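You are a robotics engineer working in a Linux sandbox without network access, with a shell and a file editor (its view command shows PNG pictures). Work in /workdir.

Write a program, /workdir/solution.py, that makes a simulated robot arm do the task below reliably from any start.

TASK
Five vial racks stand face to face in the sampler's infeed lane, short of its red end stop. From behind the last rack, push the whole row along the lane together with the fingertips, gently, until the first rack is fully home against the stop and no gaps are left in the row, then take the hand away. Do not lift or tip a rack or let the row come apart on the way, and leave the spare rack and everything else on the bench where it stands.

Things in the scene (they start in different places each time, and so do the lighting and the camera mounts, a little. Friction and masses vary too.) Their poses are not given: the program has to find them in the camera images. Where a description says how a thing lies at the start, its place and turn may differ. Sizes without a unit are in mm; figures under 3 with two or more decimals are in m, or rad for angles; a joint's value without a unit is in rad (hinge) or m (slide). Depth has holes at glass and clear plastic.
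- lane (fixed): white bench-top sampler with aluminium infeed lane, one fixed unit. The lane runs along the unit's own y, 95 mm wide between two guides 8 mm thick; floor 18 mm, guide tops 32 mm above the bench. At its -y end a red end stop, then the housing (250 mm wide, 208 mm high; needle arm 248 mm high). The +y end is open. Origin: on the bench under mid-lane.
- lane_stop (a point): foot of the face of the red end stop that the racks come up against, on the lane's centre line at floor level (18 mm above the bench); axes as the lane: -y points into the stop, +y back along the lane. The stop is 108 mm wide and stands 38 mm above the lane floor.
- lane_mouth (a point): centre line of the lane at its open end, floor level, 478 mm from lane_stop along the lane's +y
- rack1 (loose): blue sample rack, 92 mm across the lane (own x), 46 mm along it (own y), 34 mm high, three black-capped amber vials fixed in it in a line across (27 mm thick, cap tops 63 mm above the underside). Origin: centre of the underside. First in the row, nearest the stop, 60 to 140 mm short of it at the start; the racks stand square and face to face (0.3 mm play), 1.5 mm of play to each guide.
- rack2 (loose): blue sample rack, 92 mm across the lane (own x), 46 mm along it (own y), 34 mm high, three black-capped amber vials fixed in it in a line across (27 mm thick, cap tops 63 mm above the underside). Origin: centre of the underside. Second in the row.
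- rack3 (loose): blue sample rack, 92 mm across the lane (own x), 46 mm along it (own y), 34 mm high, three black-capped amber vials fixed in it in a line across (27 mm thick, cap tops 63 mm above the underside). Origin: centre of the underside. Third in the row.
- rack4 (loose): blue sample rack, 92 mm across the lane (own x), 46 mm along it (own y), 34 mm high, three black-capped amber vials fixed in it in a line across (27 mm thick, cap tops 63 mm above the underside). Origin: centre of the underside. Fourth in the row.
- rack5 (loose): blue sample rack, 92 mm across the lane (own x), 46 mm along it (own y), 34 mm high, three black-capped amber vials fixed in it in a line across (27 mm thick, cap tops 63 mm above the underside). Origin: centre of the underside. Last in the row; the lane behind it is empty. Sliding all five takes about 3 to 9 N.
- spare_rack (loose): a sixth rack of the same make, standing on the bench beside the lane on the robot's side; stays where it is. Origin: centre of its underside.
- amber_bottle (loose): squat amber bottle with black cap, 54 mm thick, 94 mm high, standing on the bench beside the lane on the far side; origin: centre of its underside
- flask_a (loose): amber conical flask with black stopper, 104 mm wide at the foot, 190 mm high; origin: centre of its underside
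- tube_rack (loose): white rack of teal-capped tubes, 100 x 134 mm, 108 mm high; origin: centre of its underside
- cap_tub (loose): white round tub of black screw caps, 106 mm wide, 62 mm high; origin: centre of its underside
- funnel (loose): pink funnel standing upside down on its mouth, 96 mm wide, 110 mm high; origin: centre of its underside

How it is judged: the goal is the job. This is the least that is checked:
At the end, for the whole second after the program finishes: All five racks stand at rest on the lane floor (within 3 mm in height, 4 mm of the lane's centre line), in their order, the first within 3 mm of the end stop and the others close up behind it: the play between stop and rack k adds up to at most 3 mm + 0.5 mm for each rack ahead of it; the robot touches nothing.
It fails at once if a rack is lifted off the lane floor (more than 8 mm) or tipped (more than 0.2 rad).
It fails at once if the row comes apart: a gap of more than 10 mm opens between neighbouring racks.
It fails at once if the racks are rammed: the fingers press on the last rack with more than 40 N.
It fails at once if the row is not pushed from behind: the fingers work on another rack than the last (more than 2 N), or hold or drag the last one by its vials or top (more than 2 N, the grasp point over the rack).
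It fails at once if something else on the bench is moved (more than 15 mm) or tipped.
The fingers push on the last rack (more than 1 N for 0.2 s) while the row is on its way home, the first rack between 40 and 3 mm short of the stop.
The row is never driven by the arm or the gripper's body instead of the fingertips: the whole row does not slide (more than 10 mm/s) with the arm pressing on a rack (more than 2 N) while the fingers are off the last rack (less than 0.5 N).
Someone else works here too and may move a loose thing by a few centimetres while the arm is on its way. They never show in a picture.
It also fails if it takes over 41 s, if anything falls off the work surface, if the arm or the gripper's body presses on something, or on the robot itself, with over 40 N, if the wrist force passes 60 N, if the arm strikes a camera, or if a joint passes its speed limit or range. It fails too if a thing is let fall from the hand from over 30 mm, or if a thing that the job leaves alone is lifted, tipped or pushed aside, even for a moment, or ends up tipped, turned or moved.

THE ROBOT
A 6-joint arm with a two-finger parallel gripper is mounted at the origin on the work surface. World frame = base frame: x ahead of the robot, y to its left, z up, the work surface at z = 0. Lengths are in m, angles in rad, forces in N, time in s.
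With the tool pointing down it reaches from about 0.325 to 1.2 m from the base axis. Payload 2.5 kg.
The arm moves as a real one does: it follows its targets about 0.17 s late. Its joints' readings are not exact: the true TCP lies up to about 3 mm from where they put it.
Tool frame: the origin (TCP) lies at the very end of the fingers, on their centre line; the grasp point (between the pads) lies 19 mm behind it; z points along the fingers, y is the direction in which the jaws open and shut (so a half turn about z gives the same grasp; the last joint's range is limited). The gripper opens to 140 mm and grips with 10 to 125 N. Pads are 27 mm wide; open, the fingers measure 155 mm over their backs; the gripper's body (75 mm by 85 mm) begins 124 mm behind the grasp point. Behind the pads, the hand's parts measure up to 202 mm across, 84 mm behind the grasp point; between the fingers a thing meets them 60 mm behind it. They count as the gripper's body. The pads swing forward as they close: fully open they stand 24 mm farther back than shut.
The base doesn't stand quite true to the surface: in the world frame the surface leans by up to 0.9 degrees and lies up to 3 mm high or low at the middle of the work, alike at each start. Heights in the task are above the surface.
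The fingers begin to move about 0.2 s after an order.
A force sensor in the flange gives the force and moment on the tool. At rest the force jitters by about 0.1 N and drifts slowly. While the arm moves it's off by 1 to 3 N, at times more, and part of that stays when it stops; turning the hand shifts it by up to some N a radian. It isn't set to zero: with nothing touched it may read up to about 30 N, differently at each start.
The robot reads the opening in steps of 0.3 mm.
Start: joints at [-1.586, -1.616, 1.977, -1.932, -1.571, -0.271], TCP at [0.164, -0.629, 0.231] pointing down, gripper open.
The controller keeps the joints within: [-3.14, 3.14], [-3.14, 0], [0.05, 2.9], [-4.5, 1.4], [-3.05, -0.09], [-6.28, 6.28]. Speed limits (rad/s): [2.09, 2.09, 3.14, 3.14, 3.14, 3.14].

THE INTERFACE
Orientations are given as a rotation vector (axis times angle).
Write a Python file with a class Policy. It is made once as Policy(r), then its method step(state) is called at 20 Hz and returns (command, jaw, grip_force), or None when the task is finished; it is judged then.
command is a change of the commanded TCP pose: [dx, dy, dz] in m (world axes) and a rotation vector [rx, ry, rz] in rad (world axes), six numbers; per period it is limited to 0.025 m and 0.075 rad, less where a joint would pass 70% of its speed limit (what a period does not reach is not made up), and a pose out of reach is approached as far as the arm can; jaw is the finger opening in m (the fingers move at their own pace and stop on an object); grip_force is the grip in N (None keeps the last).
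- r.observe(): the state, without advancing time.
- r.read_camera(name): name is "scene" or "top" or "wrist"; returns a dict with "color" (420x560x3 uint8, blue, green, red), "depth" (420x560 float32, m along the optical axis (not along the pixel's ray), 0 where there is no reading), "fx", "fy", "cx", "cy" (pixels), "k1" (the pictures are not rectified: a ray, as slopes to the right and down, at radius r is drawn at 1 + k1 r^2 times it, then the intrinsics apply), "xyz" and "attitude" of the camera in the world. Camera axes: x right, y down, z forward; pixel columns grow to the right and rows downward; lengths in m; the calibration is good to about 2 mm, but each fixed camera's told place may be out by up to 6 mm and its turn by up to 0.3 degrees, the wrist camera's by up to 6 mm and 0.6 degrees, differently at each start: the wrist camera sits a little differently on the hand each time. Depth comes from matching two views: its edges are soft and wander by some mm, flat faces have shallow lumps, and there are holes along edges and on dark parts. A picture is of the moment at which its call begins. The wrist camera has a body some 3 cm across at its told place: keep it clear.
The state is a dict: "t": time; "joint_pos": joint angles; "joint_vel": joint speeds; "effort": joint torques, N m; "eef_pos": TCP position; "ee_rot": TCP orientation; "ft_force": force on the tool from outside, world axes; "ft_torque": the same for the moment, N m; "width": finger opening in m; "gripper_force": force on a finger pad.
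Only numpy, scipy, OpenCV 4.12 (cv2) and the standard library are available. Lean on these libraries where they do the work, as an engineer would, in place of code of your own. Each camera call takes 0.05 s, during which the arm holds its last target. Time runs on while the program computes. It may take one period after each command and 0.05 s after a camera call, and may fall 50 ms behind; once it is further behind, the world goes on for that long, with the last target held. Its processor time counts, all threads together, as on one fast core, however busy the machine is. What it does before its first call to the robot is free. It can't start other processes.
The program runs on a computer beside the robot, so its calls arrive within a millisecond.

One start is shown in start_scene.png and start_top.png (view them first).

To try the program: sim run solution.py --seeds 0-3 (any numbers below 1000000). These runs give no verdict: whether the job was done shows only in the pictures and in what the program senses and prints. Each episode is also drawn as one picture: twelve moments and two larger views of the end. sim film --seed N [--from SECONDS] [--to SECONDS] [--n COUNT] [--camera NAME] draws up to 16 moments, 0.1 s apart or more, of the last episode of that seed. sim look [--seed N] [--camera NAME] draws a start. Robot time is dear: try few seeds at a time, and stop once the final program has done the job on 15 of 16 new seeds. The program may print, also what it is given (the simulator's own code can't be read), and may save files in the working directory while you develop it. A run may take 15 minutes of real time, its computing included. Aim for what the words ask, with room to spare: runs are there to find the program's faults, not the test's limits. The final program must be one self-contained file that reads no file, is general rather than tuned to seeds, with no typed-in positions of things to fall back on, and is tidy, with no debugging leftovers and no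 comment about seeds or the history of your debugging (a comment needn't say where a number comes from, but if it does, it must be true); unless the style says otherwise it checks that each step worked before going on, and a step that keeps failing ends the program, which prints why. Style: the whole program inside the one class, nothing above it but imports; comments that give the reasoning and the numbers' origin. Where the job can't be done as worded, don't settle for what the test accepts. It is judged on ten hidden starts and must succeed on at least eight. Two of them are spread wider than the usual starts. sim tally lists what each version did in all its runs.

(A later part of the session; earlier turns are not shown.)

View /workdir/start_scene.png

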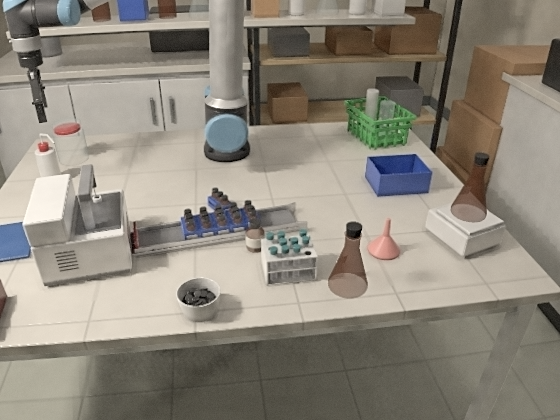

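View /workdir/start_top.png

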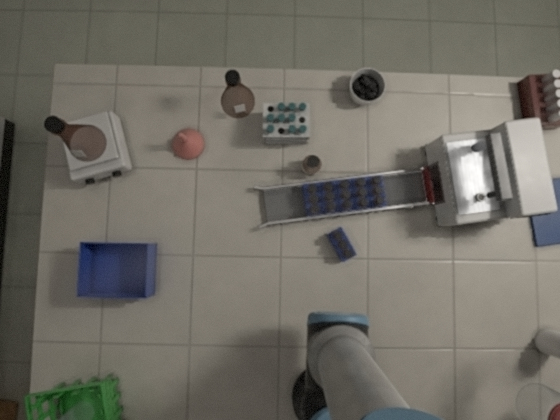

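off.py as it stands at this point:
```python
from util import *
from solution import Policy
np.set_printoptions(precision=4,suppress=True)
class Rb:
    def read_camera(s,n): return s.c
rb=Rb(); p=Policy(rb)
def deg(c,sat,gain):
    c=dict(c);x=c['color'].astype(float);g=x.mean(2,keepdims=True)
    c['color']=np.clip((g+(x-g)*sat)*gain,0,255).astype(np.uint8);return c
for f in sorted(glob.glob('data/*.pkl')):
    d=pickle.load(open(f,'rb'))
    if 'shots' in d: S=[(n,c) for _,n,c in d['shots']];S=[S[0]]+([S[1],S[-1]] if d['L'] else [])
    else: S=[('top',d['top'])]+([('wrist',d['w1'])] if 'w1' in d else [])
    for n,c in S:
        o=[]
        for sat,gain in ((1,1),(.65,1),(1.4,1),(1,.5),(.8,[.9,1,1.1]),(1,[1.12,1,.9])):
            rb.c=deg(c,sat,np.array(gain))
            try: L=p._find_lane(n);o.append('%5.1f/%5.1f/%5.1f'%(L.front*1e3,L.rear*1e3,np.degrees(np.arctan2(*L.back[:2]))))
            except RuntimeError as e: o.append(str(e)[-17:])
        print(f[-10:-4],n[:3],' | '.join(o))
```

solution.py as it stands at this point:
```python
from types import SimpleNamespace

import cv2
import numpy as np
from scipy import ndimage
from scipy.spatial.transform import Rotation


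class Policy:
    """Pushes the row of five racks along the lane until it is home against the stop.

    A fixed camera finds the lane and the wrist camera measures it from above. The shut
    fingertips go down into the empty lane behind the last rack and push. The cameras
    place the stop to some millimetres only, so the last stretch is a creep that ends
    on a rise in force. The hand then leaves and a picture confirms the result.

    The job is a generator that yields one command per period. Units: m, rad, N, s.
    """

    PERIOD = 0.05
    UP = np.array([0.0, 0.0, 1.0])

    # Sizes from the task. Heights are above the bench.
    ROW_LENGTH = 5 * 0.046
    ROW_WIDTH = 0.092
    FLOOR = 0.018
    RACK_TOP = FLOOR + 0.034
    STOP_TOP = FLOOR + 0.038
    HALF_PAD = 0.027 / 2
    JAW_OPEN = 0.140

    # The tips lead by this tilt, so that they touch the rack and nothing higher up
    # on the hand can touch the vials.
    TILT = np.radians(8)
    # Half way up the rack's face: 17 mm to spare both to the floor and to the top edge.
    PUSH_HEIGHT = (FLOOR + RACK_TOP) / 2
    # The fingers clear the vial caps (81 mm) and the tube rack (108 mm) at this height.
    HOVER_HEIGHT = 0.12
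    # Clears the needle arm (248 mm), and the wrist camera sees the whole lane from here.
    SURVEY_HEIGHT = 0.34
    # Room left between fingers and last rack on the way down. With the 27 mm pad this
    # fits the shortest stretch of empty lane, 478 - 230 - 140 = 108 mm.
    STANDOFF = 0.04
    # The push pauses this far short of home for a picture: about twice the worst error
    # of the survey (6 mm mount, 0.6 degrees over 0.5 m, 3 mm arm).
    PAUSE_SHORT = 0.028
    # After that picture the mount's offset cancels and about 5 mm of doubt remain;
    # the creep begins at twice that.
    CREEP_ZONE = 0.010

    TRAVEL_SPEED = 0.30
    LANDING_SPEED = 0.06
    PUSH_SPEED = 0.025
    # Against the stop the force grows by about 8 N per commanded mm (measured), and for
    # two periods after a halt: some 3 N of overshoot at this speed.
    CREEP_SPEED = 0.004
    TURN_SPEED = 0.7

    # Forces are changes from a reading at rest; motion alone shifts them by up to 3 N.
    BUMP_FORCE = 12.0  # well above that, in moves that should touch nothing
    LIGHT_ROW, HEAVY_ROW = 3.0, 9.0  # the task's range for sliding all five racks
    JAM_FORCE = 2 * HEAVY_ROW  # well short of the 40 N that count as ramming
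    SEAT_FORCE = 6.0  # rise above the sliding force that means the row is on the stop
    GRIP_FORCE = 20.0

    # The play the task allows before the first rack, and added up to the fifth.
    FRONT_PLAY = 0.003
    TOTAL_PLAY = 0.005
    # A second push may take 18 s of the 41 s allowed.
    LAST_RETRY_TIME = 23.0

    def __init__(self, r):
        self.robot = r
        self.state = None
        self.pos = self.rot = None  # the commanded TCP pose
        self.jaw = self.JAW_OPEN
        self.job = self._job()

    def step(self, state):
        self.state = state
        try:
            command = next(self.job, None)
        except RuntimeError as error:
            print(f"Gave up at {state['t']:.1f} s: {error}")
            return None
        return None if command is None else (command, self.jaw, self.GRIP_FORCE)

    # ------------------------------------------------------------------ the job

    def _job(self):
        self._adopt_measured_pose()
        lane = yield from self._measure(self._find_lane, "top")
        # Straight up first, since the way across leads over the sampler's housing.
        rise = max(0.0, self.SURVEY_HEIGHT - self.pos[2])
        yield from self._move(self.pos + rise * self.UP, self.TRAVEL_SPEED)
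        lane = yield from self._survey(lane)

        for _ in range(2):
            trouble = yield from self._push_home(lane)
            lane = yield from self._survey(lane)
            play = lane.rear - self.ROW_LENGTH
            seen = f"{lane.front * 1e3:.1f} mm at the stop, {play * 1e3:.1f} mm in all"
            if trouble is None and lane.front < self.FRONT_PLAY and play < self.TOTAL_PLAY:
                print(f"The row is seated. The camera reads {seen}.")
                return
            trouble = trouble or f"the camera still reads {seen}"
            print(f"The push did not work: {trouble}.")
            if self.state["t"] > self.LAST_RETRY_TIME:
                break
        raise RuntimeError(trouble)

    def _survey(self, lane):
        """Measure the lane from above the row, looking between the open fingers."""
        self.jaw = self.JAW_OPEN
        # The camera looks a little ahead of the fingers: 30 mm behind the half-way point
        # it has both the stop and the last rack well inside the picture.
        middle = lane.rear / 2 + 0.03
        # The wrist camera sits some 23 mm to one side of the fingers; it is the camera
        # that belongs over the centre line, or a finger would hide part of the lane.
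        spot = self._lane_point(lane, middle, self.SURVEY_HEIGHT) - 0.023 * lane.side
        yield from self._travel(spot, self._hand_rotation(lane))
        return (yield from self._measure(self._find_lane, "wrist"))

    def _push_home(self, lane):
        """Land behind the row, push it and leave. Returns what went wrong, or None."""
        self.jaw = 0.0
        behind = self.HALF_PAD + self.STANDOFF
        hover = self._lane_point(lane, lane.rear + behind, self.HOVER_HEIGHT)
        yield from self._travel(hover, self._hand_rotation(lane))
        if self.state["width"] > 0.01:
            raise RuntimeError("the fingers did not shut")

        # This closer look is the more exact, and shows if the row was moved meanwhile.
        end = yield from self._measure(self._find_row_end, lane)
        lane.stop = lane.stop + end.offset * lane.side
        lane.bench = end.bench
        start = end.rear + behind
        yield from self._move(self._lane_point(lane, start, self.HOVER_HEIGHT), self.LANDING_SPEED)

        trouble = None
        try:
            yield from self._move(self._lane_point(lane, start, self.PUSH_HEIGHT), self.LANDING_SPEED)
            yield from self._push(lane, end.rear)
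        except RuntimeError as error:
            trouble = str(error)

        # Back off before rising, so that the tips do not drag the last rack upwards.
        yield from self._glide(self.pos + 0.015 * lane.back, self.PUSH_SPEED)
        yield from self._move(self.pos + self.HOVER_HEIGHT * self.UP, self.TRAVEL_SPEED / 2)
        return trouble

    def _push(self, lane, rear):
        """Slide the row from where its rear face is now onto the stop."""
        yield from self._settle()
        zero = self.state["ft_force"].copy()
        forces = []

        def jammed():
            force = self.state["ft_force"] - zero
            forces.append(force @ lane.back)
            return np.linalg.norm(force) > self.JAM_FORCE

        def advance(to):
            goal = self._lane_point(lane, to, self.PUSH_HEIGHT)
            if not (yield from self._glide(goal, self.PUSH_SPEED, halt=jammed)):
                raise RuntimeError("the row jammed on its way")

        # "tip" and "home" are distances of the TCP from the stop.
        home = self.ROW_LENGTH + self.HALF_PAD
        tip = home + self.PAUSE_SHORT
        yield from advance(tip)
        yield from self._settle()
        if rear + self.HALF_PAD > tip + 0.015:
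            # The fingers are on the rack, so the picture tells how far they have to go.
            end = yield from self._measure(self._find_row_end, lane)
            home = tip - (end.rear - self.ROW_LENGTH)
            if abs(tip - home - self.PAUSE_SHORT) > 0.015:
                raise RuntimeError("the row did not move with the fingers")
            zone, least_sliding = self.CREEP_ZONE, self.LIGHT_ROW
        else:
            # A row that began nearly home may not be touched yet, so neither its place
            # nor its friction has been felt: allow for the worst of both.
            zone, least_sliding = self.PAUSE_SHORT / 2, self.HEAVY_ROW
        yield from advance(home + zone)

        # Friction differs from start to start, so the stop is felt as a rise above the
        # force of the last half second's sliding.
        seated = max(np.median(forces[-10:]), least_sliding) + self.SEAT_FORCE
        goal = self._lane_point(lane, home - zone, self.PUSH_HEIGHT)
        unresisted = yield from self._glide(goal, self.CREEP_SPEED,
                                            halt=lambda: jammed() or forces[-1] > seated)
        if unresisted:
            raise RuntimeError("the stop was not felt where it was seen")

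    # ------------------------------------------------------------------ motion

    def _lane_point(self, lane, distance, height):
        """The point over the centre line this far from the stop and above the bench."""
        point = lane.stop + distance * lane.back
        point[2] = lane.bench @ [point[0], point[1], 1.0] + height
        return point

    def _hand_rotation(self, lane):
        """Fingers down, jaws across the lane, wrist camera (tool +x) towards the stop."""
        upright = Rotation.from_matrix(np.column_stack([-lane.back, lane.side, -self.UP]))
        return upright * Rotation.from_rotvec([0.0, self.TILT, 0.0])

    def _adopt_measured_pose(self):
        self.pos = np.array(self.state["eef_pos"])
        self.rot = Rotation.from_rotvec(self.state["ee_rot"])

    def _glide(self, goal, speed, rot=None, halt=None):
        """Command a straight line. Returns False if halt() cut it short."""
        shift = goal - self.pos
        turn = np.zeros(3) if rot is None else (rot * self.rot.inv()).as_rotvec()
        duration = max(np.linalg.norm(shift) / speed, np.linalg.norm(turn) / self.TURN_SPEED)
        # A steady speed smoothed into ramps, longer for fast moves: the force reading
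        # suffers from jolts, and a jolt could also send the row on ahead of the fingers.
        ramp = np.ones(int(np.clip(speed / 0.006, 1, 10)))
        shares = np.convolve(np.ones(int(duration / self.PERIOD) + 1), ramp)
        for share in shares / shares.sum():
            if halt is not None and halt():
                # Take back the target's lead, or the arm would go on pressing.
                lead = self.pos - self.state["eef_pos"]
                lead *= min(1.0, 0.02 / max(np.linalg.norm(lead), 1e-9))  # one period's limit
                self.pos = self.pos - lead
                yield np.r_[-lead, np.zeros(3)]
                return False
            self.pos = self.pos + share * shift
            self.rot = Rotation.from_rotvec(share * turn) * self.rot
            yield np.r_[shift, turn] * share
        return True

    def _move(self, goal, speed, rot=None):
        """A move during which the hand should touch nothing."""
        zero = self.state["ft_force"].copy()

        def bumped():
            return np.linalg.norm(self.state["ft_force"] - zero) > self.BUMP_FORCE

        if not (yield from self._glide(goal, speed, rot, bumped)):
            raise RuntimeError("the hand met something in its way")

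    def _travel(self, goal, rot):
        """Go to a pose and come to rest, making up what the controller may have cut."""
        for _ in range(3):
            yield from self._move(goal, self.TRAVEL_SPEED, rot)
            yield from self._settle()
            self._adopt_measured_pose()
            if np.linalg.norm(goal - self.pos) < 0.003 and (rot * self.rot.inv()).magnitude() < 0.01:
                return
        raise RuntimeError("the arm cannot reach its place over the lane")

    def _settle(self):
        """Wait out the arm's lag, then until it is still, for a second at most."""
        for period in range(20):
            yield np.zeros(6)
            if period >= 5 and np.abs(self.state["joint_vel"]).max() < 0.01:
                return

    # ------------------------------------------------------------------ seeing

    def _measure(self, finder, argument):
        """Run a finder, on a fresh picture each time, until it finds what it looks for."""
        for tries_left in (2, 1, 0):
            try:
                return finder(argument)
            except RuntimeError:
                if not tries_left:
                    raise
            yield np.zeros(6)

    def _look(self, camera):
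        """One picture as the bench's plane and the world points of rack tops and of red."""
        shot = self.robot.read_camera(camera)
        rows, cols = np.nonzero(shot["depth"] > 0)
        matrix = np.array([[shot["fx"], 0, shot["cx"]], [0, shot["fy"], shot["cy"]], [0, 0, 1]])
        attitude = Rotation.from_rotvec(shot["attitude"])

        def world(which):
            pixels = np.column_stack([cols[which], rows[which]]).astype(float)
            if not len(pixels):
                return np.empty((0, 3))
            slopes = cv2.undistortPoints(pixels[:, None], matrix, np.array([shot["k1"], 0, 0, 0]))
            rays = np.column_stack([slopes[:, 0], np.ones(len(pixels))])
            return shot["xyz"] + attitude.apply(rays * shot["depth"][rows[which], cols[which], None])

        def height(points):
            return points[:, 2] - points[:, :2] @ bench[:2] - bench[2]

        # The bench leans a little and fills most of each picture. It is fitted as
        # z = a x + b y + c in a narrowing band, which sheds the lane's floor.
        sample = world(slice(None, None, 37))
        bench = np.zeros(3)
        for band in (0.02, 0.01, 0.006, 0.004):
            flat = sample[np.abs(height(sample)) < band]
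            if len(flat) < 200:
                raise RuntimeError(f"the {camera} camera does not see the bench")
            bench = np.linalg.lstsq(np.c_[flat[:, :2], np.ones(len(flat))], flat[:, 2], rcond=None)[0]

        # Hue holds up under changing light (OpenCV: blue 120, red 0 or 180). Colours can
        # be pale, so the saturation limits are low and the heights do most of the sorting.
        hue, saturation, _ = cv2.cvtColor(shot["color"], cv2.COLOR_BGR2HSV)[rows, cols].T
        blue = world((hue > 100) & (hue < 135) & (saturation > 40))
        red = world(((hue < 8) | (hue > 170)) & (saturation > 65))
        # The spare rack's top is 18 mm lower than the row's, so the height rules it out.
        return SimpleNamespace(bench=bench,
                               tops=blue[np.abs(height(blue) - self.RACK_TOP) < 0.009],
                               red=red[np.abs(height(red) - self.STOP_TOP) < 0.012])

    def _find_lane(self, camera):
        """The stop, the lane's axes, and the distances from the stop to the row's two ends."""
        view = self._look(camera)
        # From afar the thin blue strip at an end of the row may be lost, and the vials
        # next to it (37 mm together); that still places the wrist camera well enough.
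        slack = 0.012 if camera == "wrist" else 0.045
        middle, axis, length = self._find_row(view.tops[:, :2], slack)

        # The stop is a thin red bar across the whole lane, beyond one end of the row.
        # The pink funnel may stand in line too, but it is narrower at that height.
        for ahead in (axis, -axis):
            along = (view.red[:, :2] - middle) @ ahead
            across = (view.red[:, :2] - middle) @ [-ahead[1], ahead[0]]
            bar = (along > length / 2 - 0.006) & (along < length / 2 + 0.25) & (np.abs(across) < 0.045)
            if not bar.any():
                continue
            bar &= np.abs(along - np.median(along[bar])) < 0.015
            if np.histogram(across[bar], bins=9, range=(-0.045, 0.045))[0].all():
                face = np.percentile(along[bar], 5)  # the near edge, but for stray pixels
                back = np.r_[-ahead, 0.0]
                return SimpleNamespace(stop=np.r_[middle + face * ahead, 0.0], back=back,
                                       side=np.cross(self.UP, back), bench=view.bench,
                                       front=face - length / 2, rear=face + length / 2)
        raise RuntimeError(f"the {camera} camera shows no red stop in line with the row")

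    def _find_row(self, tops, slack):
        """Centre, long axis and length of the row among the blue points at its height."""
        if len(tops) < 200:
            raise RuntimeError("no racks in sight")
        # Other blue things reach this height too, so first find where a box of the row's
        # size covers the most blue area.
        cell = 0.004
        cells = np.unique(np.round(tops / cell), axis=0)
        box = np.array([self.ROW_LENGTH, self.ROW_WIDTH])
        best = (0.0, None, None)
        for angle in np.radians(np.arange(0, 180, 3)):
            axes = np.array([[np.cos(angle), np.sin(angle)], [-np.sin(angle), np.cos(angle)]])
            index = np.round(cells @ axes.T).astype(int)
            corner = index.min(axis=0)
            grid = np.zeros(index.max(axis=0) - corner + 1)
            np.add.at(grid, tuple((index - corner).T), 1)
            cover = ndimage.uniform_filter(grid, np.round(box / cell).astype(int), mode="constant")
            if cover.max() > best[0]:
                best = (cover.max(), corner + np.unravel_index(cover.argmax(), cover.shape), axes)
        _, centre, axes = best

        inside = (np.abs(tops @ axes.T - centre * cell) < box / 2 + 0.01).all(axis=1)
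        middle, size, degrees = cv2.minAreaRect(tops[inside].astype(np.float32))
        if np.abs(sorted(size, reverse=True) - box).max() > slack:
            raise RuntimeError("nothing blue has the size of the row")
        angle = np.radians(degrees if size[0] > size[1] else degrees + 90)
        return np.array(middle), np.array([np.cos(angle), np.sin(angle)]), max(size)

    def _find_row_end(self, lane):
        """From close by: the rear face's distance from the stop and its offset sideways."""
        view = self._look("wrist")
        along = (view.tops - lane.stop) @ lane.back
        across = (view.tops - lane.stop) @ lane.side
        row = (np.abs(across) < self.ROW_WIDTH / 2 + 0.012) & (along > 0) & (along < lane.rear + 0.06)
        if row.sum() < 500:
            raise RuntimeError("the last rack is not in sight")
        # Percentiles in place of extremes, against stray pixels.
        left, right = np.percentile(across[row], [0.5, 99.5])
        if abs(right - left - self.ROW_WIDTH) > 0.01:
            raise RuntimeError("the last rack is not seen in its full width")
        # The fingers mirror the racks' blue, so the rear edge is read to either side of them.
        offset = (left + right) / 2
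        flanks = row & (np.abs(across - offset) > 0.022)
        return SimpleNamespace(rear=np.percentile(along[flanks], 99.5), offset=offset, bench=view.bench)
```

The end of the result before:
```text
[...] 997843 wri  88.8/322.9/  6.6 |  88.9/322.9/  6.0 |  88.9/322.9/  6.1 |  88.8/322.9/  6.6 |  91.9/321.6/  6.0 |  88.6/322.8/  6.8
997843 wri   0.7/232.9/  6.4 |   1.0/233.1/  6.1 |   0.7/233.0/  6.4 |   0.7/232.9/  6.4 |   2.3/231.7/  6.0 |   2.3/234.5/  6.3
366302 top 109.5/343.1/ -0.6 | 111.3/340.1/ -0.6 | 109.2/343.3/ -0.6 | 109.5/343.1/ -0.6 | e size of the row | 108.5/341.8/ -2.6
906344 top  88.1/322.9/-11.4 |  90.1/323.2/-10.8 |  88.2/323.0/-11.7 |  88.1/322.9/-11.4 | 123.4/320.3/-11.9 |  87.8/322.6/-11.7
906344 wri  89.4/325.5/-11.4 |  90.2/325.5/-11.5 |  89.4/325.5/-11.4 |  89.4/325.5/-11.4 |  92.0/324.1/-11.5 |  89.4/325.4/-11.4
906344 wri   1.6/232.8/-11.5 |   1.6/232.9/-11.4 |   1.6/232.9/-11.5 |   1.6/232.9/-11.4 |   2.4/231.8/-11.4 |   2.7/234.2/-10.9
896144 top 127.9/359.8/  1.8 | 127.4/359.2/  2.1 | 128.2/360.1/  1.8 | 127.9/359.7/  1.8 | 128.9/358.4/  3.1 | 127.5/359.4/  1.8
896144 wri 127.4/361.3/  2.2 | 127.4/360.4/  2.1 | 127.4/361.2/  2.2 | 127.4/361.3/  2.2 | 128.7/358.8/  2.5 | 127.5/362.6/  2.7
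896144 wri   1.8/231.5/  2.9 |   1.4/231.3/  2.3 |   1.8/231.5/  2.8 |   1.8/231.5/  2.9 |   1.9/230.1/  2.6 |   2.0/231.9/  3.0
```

```bash
cd /workdir; cp solution.py prev.py; python3 - <<'E'
s=open('solution.py').read()
def rep(a,b):
    global s
    assert s.count(a)==1,a
    s=s.replace(a,b)
rep('''            flat = sample[np.abs(height(sample)) < band]
''','''            on_bench = np.abs(height(sample)) < band
            flat = sample[on_bench]
''')
rep('''        sample = world(slice(None, None, 37))
''','''        sparse = slice(None, None, 37)
        sample = world(sparse)
''')
rep('''        # Hue holds up under changing light (OpenCV: blue 120, red 0 or 180). Colours can
        # be pale, so the saturation limits are low and the heights do most of the sorting.
        hue, saturation, _ = cv2.cvtColor(shot["color"], cv2.COLOR_BGR2HSV)[rows, cols].T
''','''        # The nearly grey bench serves as white balance against the light's tint.
        white = np.median(shot["color"][rows[sparse], cols[sparse]][on_bench], axis=0) + 1
        balanced = (shot["color"] * (white.min() / white)).astype(np.uint8)
        # OpenCV's hue has blue at 120 and red at 0 or 180. Colours can be pale, so the
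        # saturation limits are low and the heights do most of the sorting.
        hue, saturation, _ = cv2.cvtColor(balanced, cv2.COLOR_BGR2HSV)[rows, cols].T
''')
rep("(saturation > 40))","(saturation > 50))")
rep("(hue > 170)","(hue > 165)")
open('solution.py','w').write(s)
E
python3 off.py
```

```text
091890 top  86.3/319.2/-15.4 |  86.0/318.8/-15.6 |  86.7/320.4/-14.2 |  86.3/319.2/-15.4 |  85.9/318.4/-15.9 |  86.3/319.2/-15.4
472542 top 131.2/362.9/  7.7 | 131.8/363.4/  8.6 | 131.8/363.4/  8.4 | 131.2/362.9/  7.7 | 131.8/363.4/  8.5 | 131.2/362.9/  7.7
539219 top  94.0/326.5/ -4.7 |  92.8/326.9/ -6.1 |  93.3/327.0/ -5.9 |  94.0/326.5/ -4.7 |  92.7/327.1/ -6.4 |  94.0/326.5/ -4.7
539219 wri  93.6/326.3/ -6.3 |  93.7/326.3/ -6.3 |  93.6/326.3/ -6.3 |  93.6/326.3/ -6.3 |  93.6/326.3/ -6.2 |  93.6/326.3/ -6.3
548774 top 112.3/344.2/  6.5 | 114.7/344.3/  6.6 | 112.3/344.1/  6.4 | 112.3/344.2/  6.5 | 113.1/344.5/  6.8 | 112.3/344.2/  6.5
548774 wri 117.5/350.9/  6.7 | 117.6/350.8/  6.4 | 117.5/350.9/  6.6 | 117.5/350.9/  6.7 | 117.5/350.9/  6.6 | 117.5/350.9/  6.7
793845 top  84.1/318.6/  1.0 |  86.4/318.9/  1.9 |  84.3/318.9/  1.1 |  84.1/318.6/  1.0 |  83.9/319.0/  2.0 |  83.9/318.5/  1.1
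793845 wri  89.7/322.2/  1.9 |  89.7/321.9/  1.8 |  89.8/322.0/  1.4 |  89.8/322.0/  1.4 |  89.8/322.0/  1.4 |  89.7/322.2/  1.9
793845 wri   0.9/230.2/  1.4 |   0.7/230.2/  1.4 |   0.6/230.2/  1.4 |   0.9/230.2/  1.4 |   1.0/230.3/  1.4 |   0.8/230.1/  1.4
997843 top  88.5/319.2/  7.6 |  88.2/318.8/  7.9 |  88.7/319.3/  7.6 |  88.6/319.2/  7.6 |  88.3/318.8/  7.9 |  88.5/319.2/  7.6
997843 wri  88.9/322.9/  6.1 |  88.9/322.9/  6.0 |  88.7/322.8/  6.7 |  88.9/322.9/  6.1 |  88.8/322.9/  6.6 |  88.9/322.9/  6.1
997843 wri   0.7/232.9/  6.4 |   0.8/233.0/  6.3 |   0.8/233.0/  6.3 |   0.7/232.9/  6.4 |   0.7/232.9/  6.4 |   0.7/232.9/  6.4
366302 top 109.0/343.1/ -0.6 | 111.0/342.9/ -0.6 | 109.1/342.5/ -1.5 | 108.9/343.0/ -0.6 | 109.3/342.9/ -0.6 | 108.9/343.0/ -0.6
906344 top  87.8/322.6/-11.7 |  88.1/323.1/-10.8 |  87.9/322.6/-11.7 |  87.8/322.6/-11.7 |  88.0/322.8/-11.4 |  87.8/322.6/-11.7
906344 wri  89.4/325.5/-11.5 |  90.0/325.4/-11.4 |  89.4/325.4/-11.4 |  89.4/325.5/-11.5 |  89.4/325.5/-11.4 |  89.5/325.3/-11.1
906344 wri   1.4/232.8/-11.5 |   1.8/233.0/-11.4 |   1.5/233.0/-10.9 |   1.6/232.8/-11.5 |   1.6/232.8/-11.5 |   1.6/232.8/-11.5
896144 top 127.7/359.6/  1.8 | 127.4/359.2/  2.1 | 128.1/359.9/  1.8 | 127.6/359.5/  1.8 | 127.4/359.2/  2.2 | 127.8/359.7/  1.8
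896144 wri 127.4/361.2/  2.2 | 127.4/360.4/  2.1 | 127.5/362.5/  2.7 | 127.4/361.2/  2.2 | 127.4/361.3/  2.2 | 127.4/361.2/  2.2
896144 wri   1.8/231.5/  2.8 |   1.4/231.3/  2.3 |   1.8/231.5/  3.0 |   1.8/231.5/  2.8 |   1.8/231.5/  2.9 |   1.8/231.5/  2.8
```

```bash
cd /workdir; sed -i 's/motion alone shifts them by up to 3 N\./motion alone shifts them by some 1 to 3 N./' solution.py; sed -n 1,190p solution.py; sim run solution.py --seeds 100-103
```

```text
from types import SimpleNamespace

import cv2
import numpy as np
from scipy import ndimage
from scipy.spatial.transform import Rotation


class Policy:
    """Pushes the row of five racks along the lane until it is home against the stop.

    A fixed camera finds the lane and the wrist camera measures it from above. The shut
    fingertips go down into the empty lane behind the last rack and push. The cameras
    place the stop to some millimetres only, so the last stretch is a creep that ends
    on a rise in force. The hand then leaves and a picture confirms the result.

    The job is a generator that yields one command per period. Units: m, rad, N, s.
    """

    PERIOD = 0.05
    UP = np.array([0.0, 0.0, 1.0])

    # Sizes from the task. Heights are above the bench.
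    ROW_LENGTH = 5 * 0.046
    ROW_WIDTH = 0.092
    FLOOR = 0.018
    RACK_TOP = FLOOR + 0.034
    STOP_TOP = FLOOR + 0.038
    HALF_PAD = 0.027 / 2
    JAW_OPEN = 0.140

    # The tips lead by this tilt, so that they touch the rack and nothing higher up
    # on the hand can touch the vials.
    TILT = np.radians(8)
    # Half way up the rack's face: 17 mm to spare both to the floor and to the top edge.
    PUSH_HEIGHT = (FLOOR + RACK_TOP) / 2
    # The fingers clear the vial caps (81 mm) and the tube rack (108 mm) at this height.
    HOVER_HEIGHT = 0.12
    # Clears the needle arm (248 mm), and the wrist camera sees the whole lane from here.
    SURVEY_HEIGHT = 0.34
    # Room left between fingers and last rack on the way down. With the 27 mm pad this
    # fits the shortest stretch of empty lane, 478 - 230 - 140 = 108 mm.
    STANDOFF = 0.04
    # The push pauses this far short of home for a picture: about twice the worst error
    # of the survey (6 mm mount, 0.6 degrees over 0.5 m, 3 mm arm).
    PAUSE_SHORT = 0.028
    # After that picture the mount's offset cancels and about 5 mm of doubt remain;
    # the creep begins at twice that.
    CREEP_ZONE = 0.010

    TRAVEL_SPEED = 0.30
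    LANDING_SPEED = 0.06
    PUSH_SPEED = 0.025
    # Against the stop the force grows by about 8 N per commanded mm (measured), and for
    # two periods after a halt: some 3 N of overshoot at this speed.
    CREEP_SPEED = 0.004
    TURN_SPEED = 0.7

    # Forces are changes from a reading at rest; motion alone shifts them by some 1 to 3 N.
    BUMP_FORCE = 12.0  # well above that, in moves that should touch nothing
    LIGHT_ROW, HEAVY_ROW = 3.0, 9.0  # the task's range for sliding all five racks
    JAM_FORCE = 2 * HEAVY_ROW  # well short of the 40 N that count as ramming
    SEAT_FORCE = 6.0  # rise above the sliding force that means the row is on the stop
    GRIP_FORCE = 20.0

    # The play the task allows before the first rack, and added up to the fifth.
    FRONT_PLAY = 0.003
    TOTAL_PLAY = 0.005
    # A second push may take 18 s of the 41 s allowed.
    LAST_RETRY_TIME = 23.0

    def __init__(self, r):
        self.robot = r
        self.state = None
        self.pos = self.rot = None  # the commanded TCP pose
        self.jaw = self.JAW_OPEN
        self.job = self._job()

    def step(self, state):
        self.state = state
        try:
            command = next(self.job, None)
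        except RuntimeError as error:
            print(f"Gave up at {state['t']:.1f} s: {error}")
            return None
        return None if command is None else (command, self.jaw, self.GRIP_FORCE)

    # ------------------------------------------------------------------ the job

    def _job(self):
        self._adopt_measured_pose()
        lane = yield from self._measure(self._find_lane, "top")
        # Straight up first, since the way across leads over the sampler's housing.
        rise = max(0.0, self.SURVEY_HEIGHT - self.pos[2])
        yield from self._move(self.pos + rise * self.UP, self.TRAVEL_SPEED)
        lane = yield from self._survey(lane)

        for _ in range(2):
            trouble = yield from self._push_home(lane)
            lane = yield from self._survey(lane)
            play = lane.rear - self.ROW_LENGTH
            seen = f"{lane.front * 1e3:.1f} mm at the stop, {play * 1e3:.1f} mm in all"
            if trouble is None and lane.front < self.FRONT_PLAY and play < self.TOTAL_PLAY:
                print(f"The row is seated. The camera reads {seen}.")
                return
            trouble = trouble or f"the camera still reads {seen}"
            print(f"The push did not work: {trouble}.")
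            if self.state["t"] > self.LAST_RETRY_TIME:
                break
        raise RuntimeError(trouble)

    def _survey(self, lane):
        """Measure the lane from above the row, looking between the open fingers."""
        self.jaw = self.JAW_OPEN
        # The camera looks a little ahead of the fingers: 30 mm behind the half-way point
        # it has both the stop and the last rack well inside the picture.
        middle = lane.rear / 2 + 0.03
        # The wrist camera sits some 23 mm to one side of the fingers; it is the camera
        # that belongs over the centre line, or a finger would hide part of the lane.
        spot = self._lane_point(lane, middle, self.SURVEY_HEIGHT) - 0.023 * lane.side
        yield from self._travel(spot, self._hand_rotation(lane))
        return (yield from self._measure(self._find_lane, "wrist"))

    def _push_home(self, lane):
        """Land behind the row, push it and leave. Returns what went wrong, or None."""
        self.jaw = 0.0
        behind = self.HALF_PAD + self.STANDOFF
        hover = self._lane_point(lane, lane.rear + behind, self.HOVER_HEIGHT)
        yield from self._travel(hover, self._hand_rotation(lane))
        if self.state["width"] > 0.01:
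            raise RuntimeError("the fingers did not shut")

        # This closer look is the more exact, and shows if the row was moved meanwhile.
        end = yield from self._measure(self._find_row_end, lane)
        lane.stop = lane.stop + end.offset * lane.side
        lane.bench = end.bench
        start = end.rear + behind
        yield from self._move(self._lane_point(lane, start, self.HOVER_HEIGHT), self.LANDING_SPEED)

        trouble = None
        try:
            yield from self._move(self._lane_point(lane, start, self.PUSH_HEIGHT), self.LANDING_SPEED)
            yield from self._push(lane, end.rear)
        except RuntimeError as error:
            trouble = str(error)

        # Back off before rising, so that the tips do not drag the last rack upwards.
        yield from self._glide(self.pos + 0.015 * lane.back, self.PUSH_SPEED)
        yield from self._move(self.pos + self.HOVER_HEIGHT * self.UP, self.TRAVEL_SPEED / 2)
        return trouble

    def _push(self, lane, rear):
        """Slide the row from where its rear face is now onto the stop."""
        yield from self._settle()
        zero = self.state["ft_force"].copy()
        forces = []

        def jammed():
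            force = self.state["ft_force"] - zero
            forces.append(force @ lane.back)
            return np.linalg.norm(force) > self.JAM_FORCE

        def advance(to):
            goal = self._lane_point(lane, to, self.PUSH_HEIGHT)
            if not (yield from self._glide(goal, self.PUSH_SPEED, halt=jammed)):
                raise RuntimeError("the row jammed on its way")

        # "tip" and "home" are distances of the TCP from the stop.
        home = self.ROW_LENGTH + self.HALF_PAD
        tip = home + self.PAUSE_SHORT
        yield from advance(tip)
        yield from self._settle()
        if rear + self.HALF_PAD > tip + 0.015:
            # The fingers are on the rack, so the picture tells how far they have to go.
            end = yield from self._measure(self._find_row_end, lane)
            home = tip - (end.rear - self.ROW_LENGTH)
            if abs(tip - home - self.PAUSE_SHORT) > 0.015:
                raise RuntimeError("the row did not move with the fingers")
            zone, least_sliding = self.CREEP_ZONE, self.LIGHT_ROW
        else:
            # A row that began nearly home may not be touched yet, so neither its place
            # nor its friction has been felt: allow for the worst of both.
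            zone, least_sliding = self.PAUSE_SHORT / 2, self.HEAVY_ROW
        yield from advance(home + zone)

        # Friction differs from start to start, so the stop is felt as a rise above the
        # force of the last half second's sliding.
        seated = max(np.median(forces[-10:]), least_sliding) + self.SEAT_FORCE
        goal = self._lane_point(lane, home - zone, self.PUSH_HEIGHT)
        unresisted = yield from self._glide(goal, self.CREEP_SPEED,
seed 100: ran (23.05 s)
  peaks (forces smoothed over 0.04 s; joint_speed as a share of its limit): {'wrist_N': 11.06, 'joint_speed': 0.33}
  printed:
    The row is seated. The camera reads 1.4 mm at the stop, 0.5 mm in all.
seed 101: ran (23.5 s)
  peaks (forces smoothed over 0.04 s; joint_speed as a share of its limit): {'wrist_N': 13.61, 'joint_speed': 0.35}
  printed:
    The row is seated. The camera reads 1.5 mm at the stop, 2.2 mm in all.
seed 102: ran (21.65 s)
  peaks (forces smoothed over 0.04 s; joint_speed as a share of its limit): {'wrist_N': 10.88, 'joint_speed': 0.38}
  printed:
    The row is seated. The camera reads 1.2 mm at the stop, 2.7 mm in all.
seed 103: ran (21.5 s)
  peaks (forces smoothed over 0.04 s; joint_speed as a share of its limit): {'wrist_N': 11.81, 'joint_speed': 0.33}
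  printed:
    The row is seated. The camera reads 0.1 mm at the stop, 1.0 mm in all.
seed 100 drawn, picture: /workdir/pics/film_15_100.png
seed 101 drawn, picture: /workdir/pics/film_15_101.png
seed 102 drawn, picture: /workdir/pics/film_15_102.png
seed 103 drawn, picture: /workdir/pics/film_15_103.png
4 run
```

```bash
cd /workdir; sim run solution.py --seeds 104-109
```

View /workdir/pics/film_15_101.png

```text
seed 104: ran (23.2 s)
  peaks (forces smoothed over 0.04 s; joint_speed as a share of its limit): {'wrist_N': 10.84, 'joint_speed': 0.34}
  printed:
    The row is seated. The camera reads 0.5 mm at the stop, 1.0 mm in all.
seed 105: ran (21.15 s)
  peaks (forces smoothed over 0.04 s; joint_speed as a share of its limit): {'wrist_N': 10.8, 'joint_speed': 0.38}
  printed:
    The row is seated. The camera reads 1.0 mm at the stop, 0.4 mm in all.
seed 106: ran (21.0 s)
  peaks (forces smoothed over 0.04 s; joint_speed as a share of its limit): {'wrist_N': 10.61, 'joint_speed': 0.28}
  printed:
    The row is seated. The camera reads 0.8 mm at the stop, 0.7 mm in all.
seed 107: ran (20.7 s)
  peaks (forces smoothed over 0.04 s; joint_speed as a share of its limit): {'wrist_N': 10.93, 'joint_speed': 0.36}
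  printed:
    The row is seated. The camera reads 1.2 mm at the stop, 0.5 mm in all.
seed 108: ran (20.9 s)
  peaks (forces smoothed over 0.04 s; joint_speed as a share of its limit): {'wrist_N': 9.76, 'joint_speed': 0.31}
  printed:
    The row is seated. The camera reads 1.2 mm at the stop, 2.3 mm in all.
seed 109: ran (20.75 s)
  peaks (forces smoothed over 0.04 s; joint_speed as a share of its limit): {'wrist_N': 10.54, 'joint_speed': 0.38}
  printed:
    The row is seated. The camera reads 1.3 mm at the stop, 0.9 mm in all.
seed 104 drawn, picture: /workdir/pics/film_21_104.png
seed 105 drawn, picture: /workdir/pics/film_21_105.png
seed 106 drawn, picture: /workdir/pics/film_21_106.png
seed 107 drawn, picture: /workdir/pics/film_21_107.png
seed 108 drawn, picture: /workdir/pics/film_21_108.png
seed 109 drawn, picture: /workdir/pics/film_21_109.png
6 run
```

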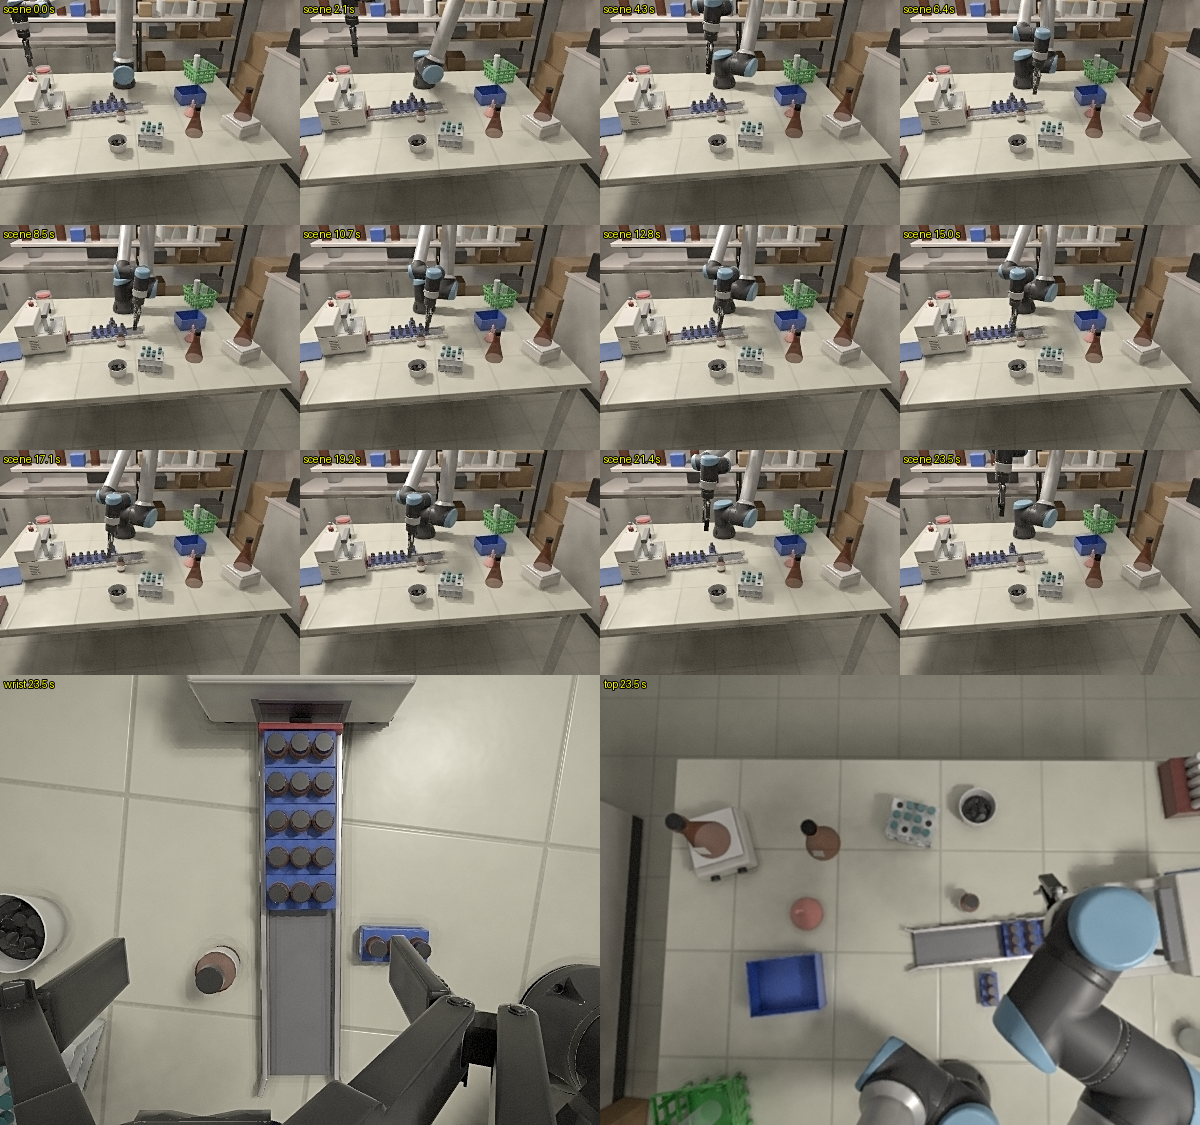

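```bash
cd /workdir; sim run solution.py --seeds 110-115; sim tally; python3 - <<'E'
import cv2,glob,numpy as np
T=[];D=[]
for s in range(100,116):
    im=cv2.imread(glob.glob('pics/film_*_%d.png'%s)[0])
    T.append(im[675:975,200:400])
    D.append(np.hstack([im[50:190,0:300],im[500:640,900:1200]]))
cv2.imwrite('pics/a.png',np.vstack([np.hstack(T[:8]),np.hstack(T[8:])]))
cv2.imwrite('pics/b.png',np.hstack([np.vstack(D[:8]),np.vstack(D[8:])]))
E
```

View /workdir/pics/a.png

View /workdir/pics/b.png

```text
seed 110: ran (23.55 s)
  peaks (forces smoothed over 0.04 s; joint_speed as a share of its limit): {'wrist_N': 10.22, 'joint_speed': 0.36}
  printed:
    The row is seated. The camera reads 1.2 mm at the stop, -1.3 mm in all.
seed 111: ran (21.05 s)
  peaks (forces smoothed over 0.04 s; joint_speed as a share of its limit): {'wrist_N': 11.57, 'joint_speed': 0.32}
  printed:
    The row is seated. The camera reads 1.2 mm at the stop, 1.9 mm in all.
seed 112: ran (22.5 s)
  peaks (forces smoothed over 0.04 s; joint_speed as a share of its limit): {'wrist_N': 10.22, 'joint_speed': 0.34}
  printed:
    The row is seated. The camera reads 1.6 mm at the stop, 1.2 mm in all.
seed 113: ran (23.65 s)
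  peaks (forces smoothed over 0.04 s; joint_speed as a share of its limit): {'wrist_N': 11.27, 'joint_speed': 0.35}
  printed:
    The row is seated. The camera reads 1.4 mm at the stop, 1.1 mm in all.
seed 114: ran (22.65 s)
  peaks (forces smoothed over 0.04 s; joint_speed as a share of its limit): {'wrist_N': 10.15, 'joint_speed': 0.39}
  printed:
    The row is seated. The camera reads 0.5 mm at the stop, 1.9 mm in all.
seed 115: ran (20.25 s)
  peaks (forces smoothed over 0.04 s; joint_speed as a share of its limit): {'wrist_N': 9.55, 'joint_speed': 0.32}
  printed:
    The row is seated. The camera reads 0.8 mm at the stop, 1.3 mm in all.
seed 110 drawn, picture: /workdir/pics/film_27_110.png
seed 111 drawn, picture: /workdir/pics/film_27_111.png
seed 112 drawn, picture: /workdir/pics/film_27_112.png
seed 113 drawn, picture: /workdir/pics/film_27_113.png
seed 114 drawn, picture: /workdir/pics/film_27_114.png
seed 115 drawn, picture: /workdir/pics/film_27_115.png
6 run
version 1, probe0.py: 2 runs, on seeds 0-1; peak wrist force 0 N, highest fall 0 mm, largest shift of a thing to be left alone 0 mm
version 2, probe1.py: 2 runs, on seeds 2-3; peak wrist force 0 N, highest fall 0 mm, largest shift of a thing to be left alone 0 mm
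version 3, probe1.py: 2 runs, on seeds 2-3; peak wrist force 1 N, highest fall 0 mm, largest shift of a thing to be left alone 0 mm
version 4, dev.py: 2 runs, on seeds 4-5; peak wrist force 10 N, highest fall 0 mm, largest shift of a thing to be left alone 0 mm
version 5, dev_fault.py: 3 runs, on seeds 6-8; peak wrist force 38 N, highest fall 0 mm, largest shift of a thing to be left alone 0 mm
version 6, solution.py as it stands: 16 runs, on seeds 100-115; peak wrist force 14 N, highest fall 0 mm, largest shift of a thing to be left alone 0 mm
```

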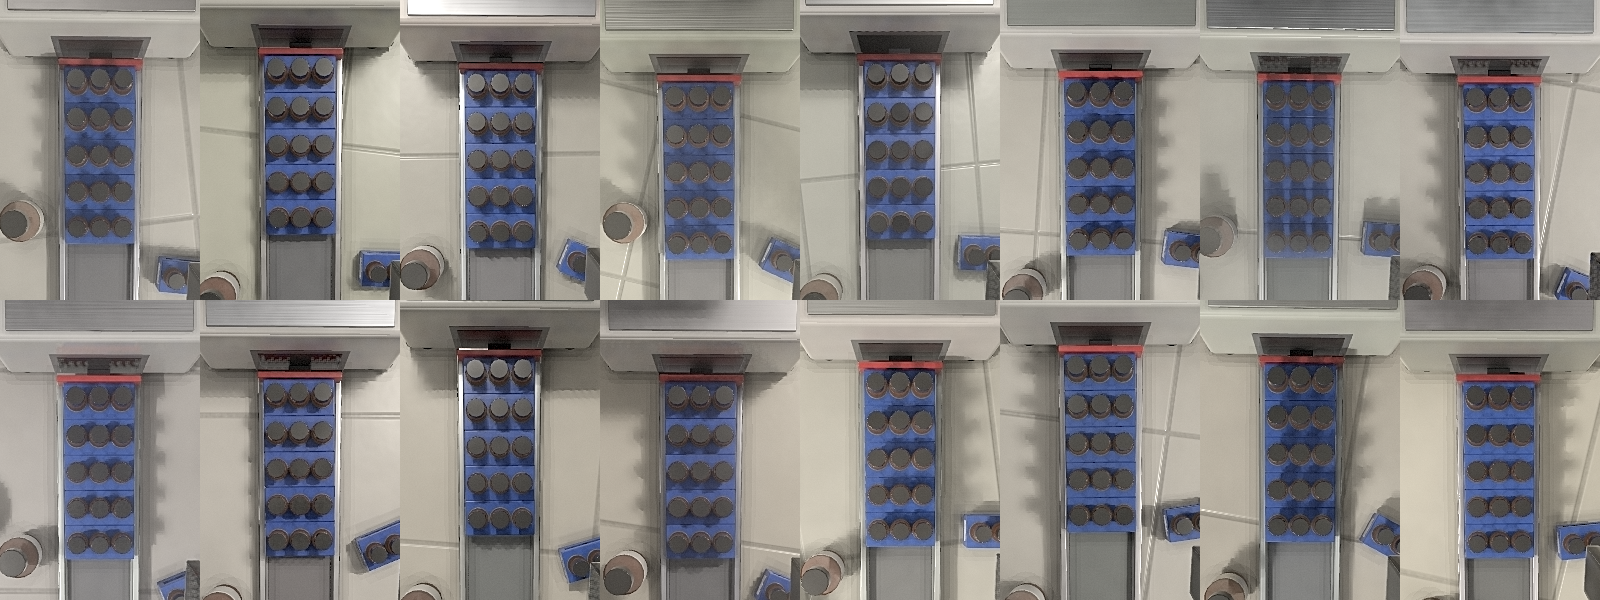

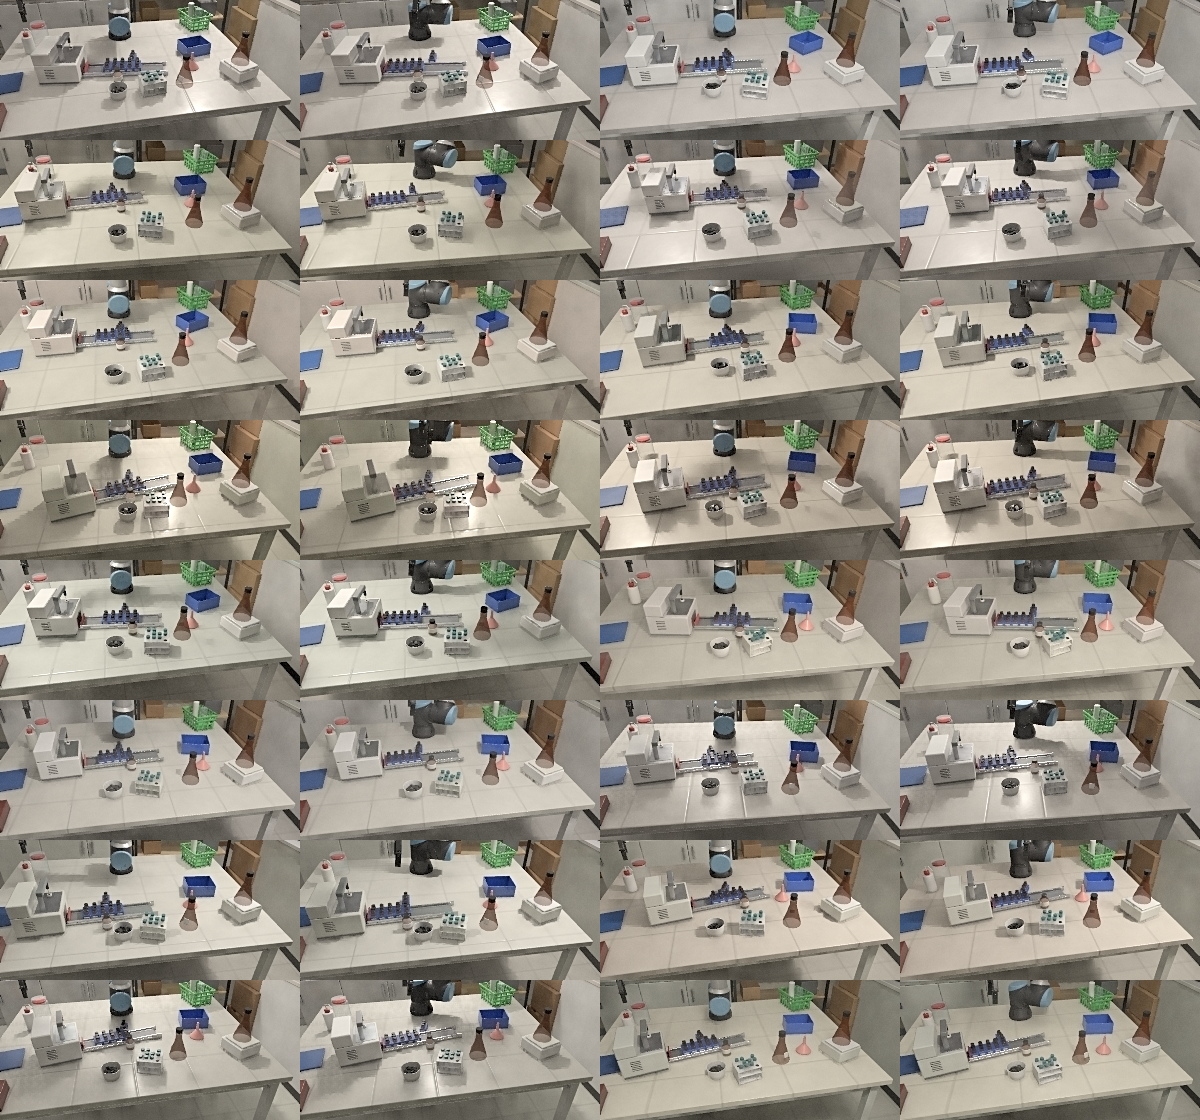

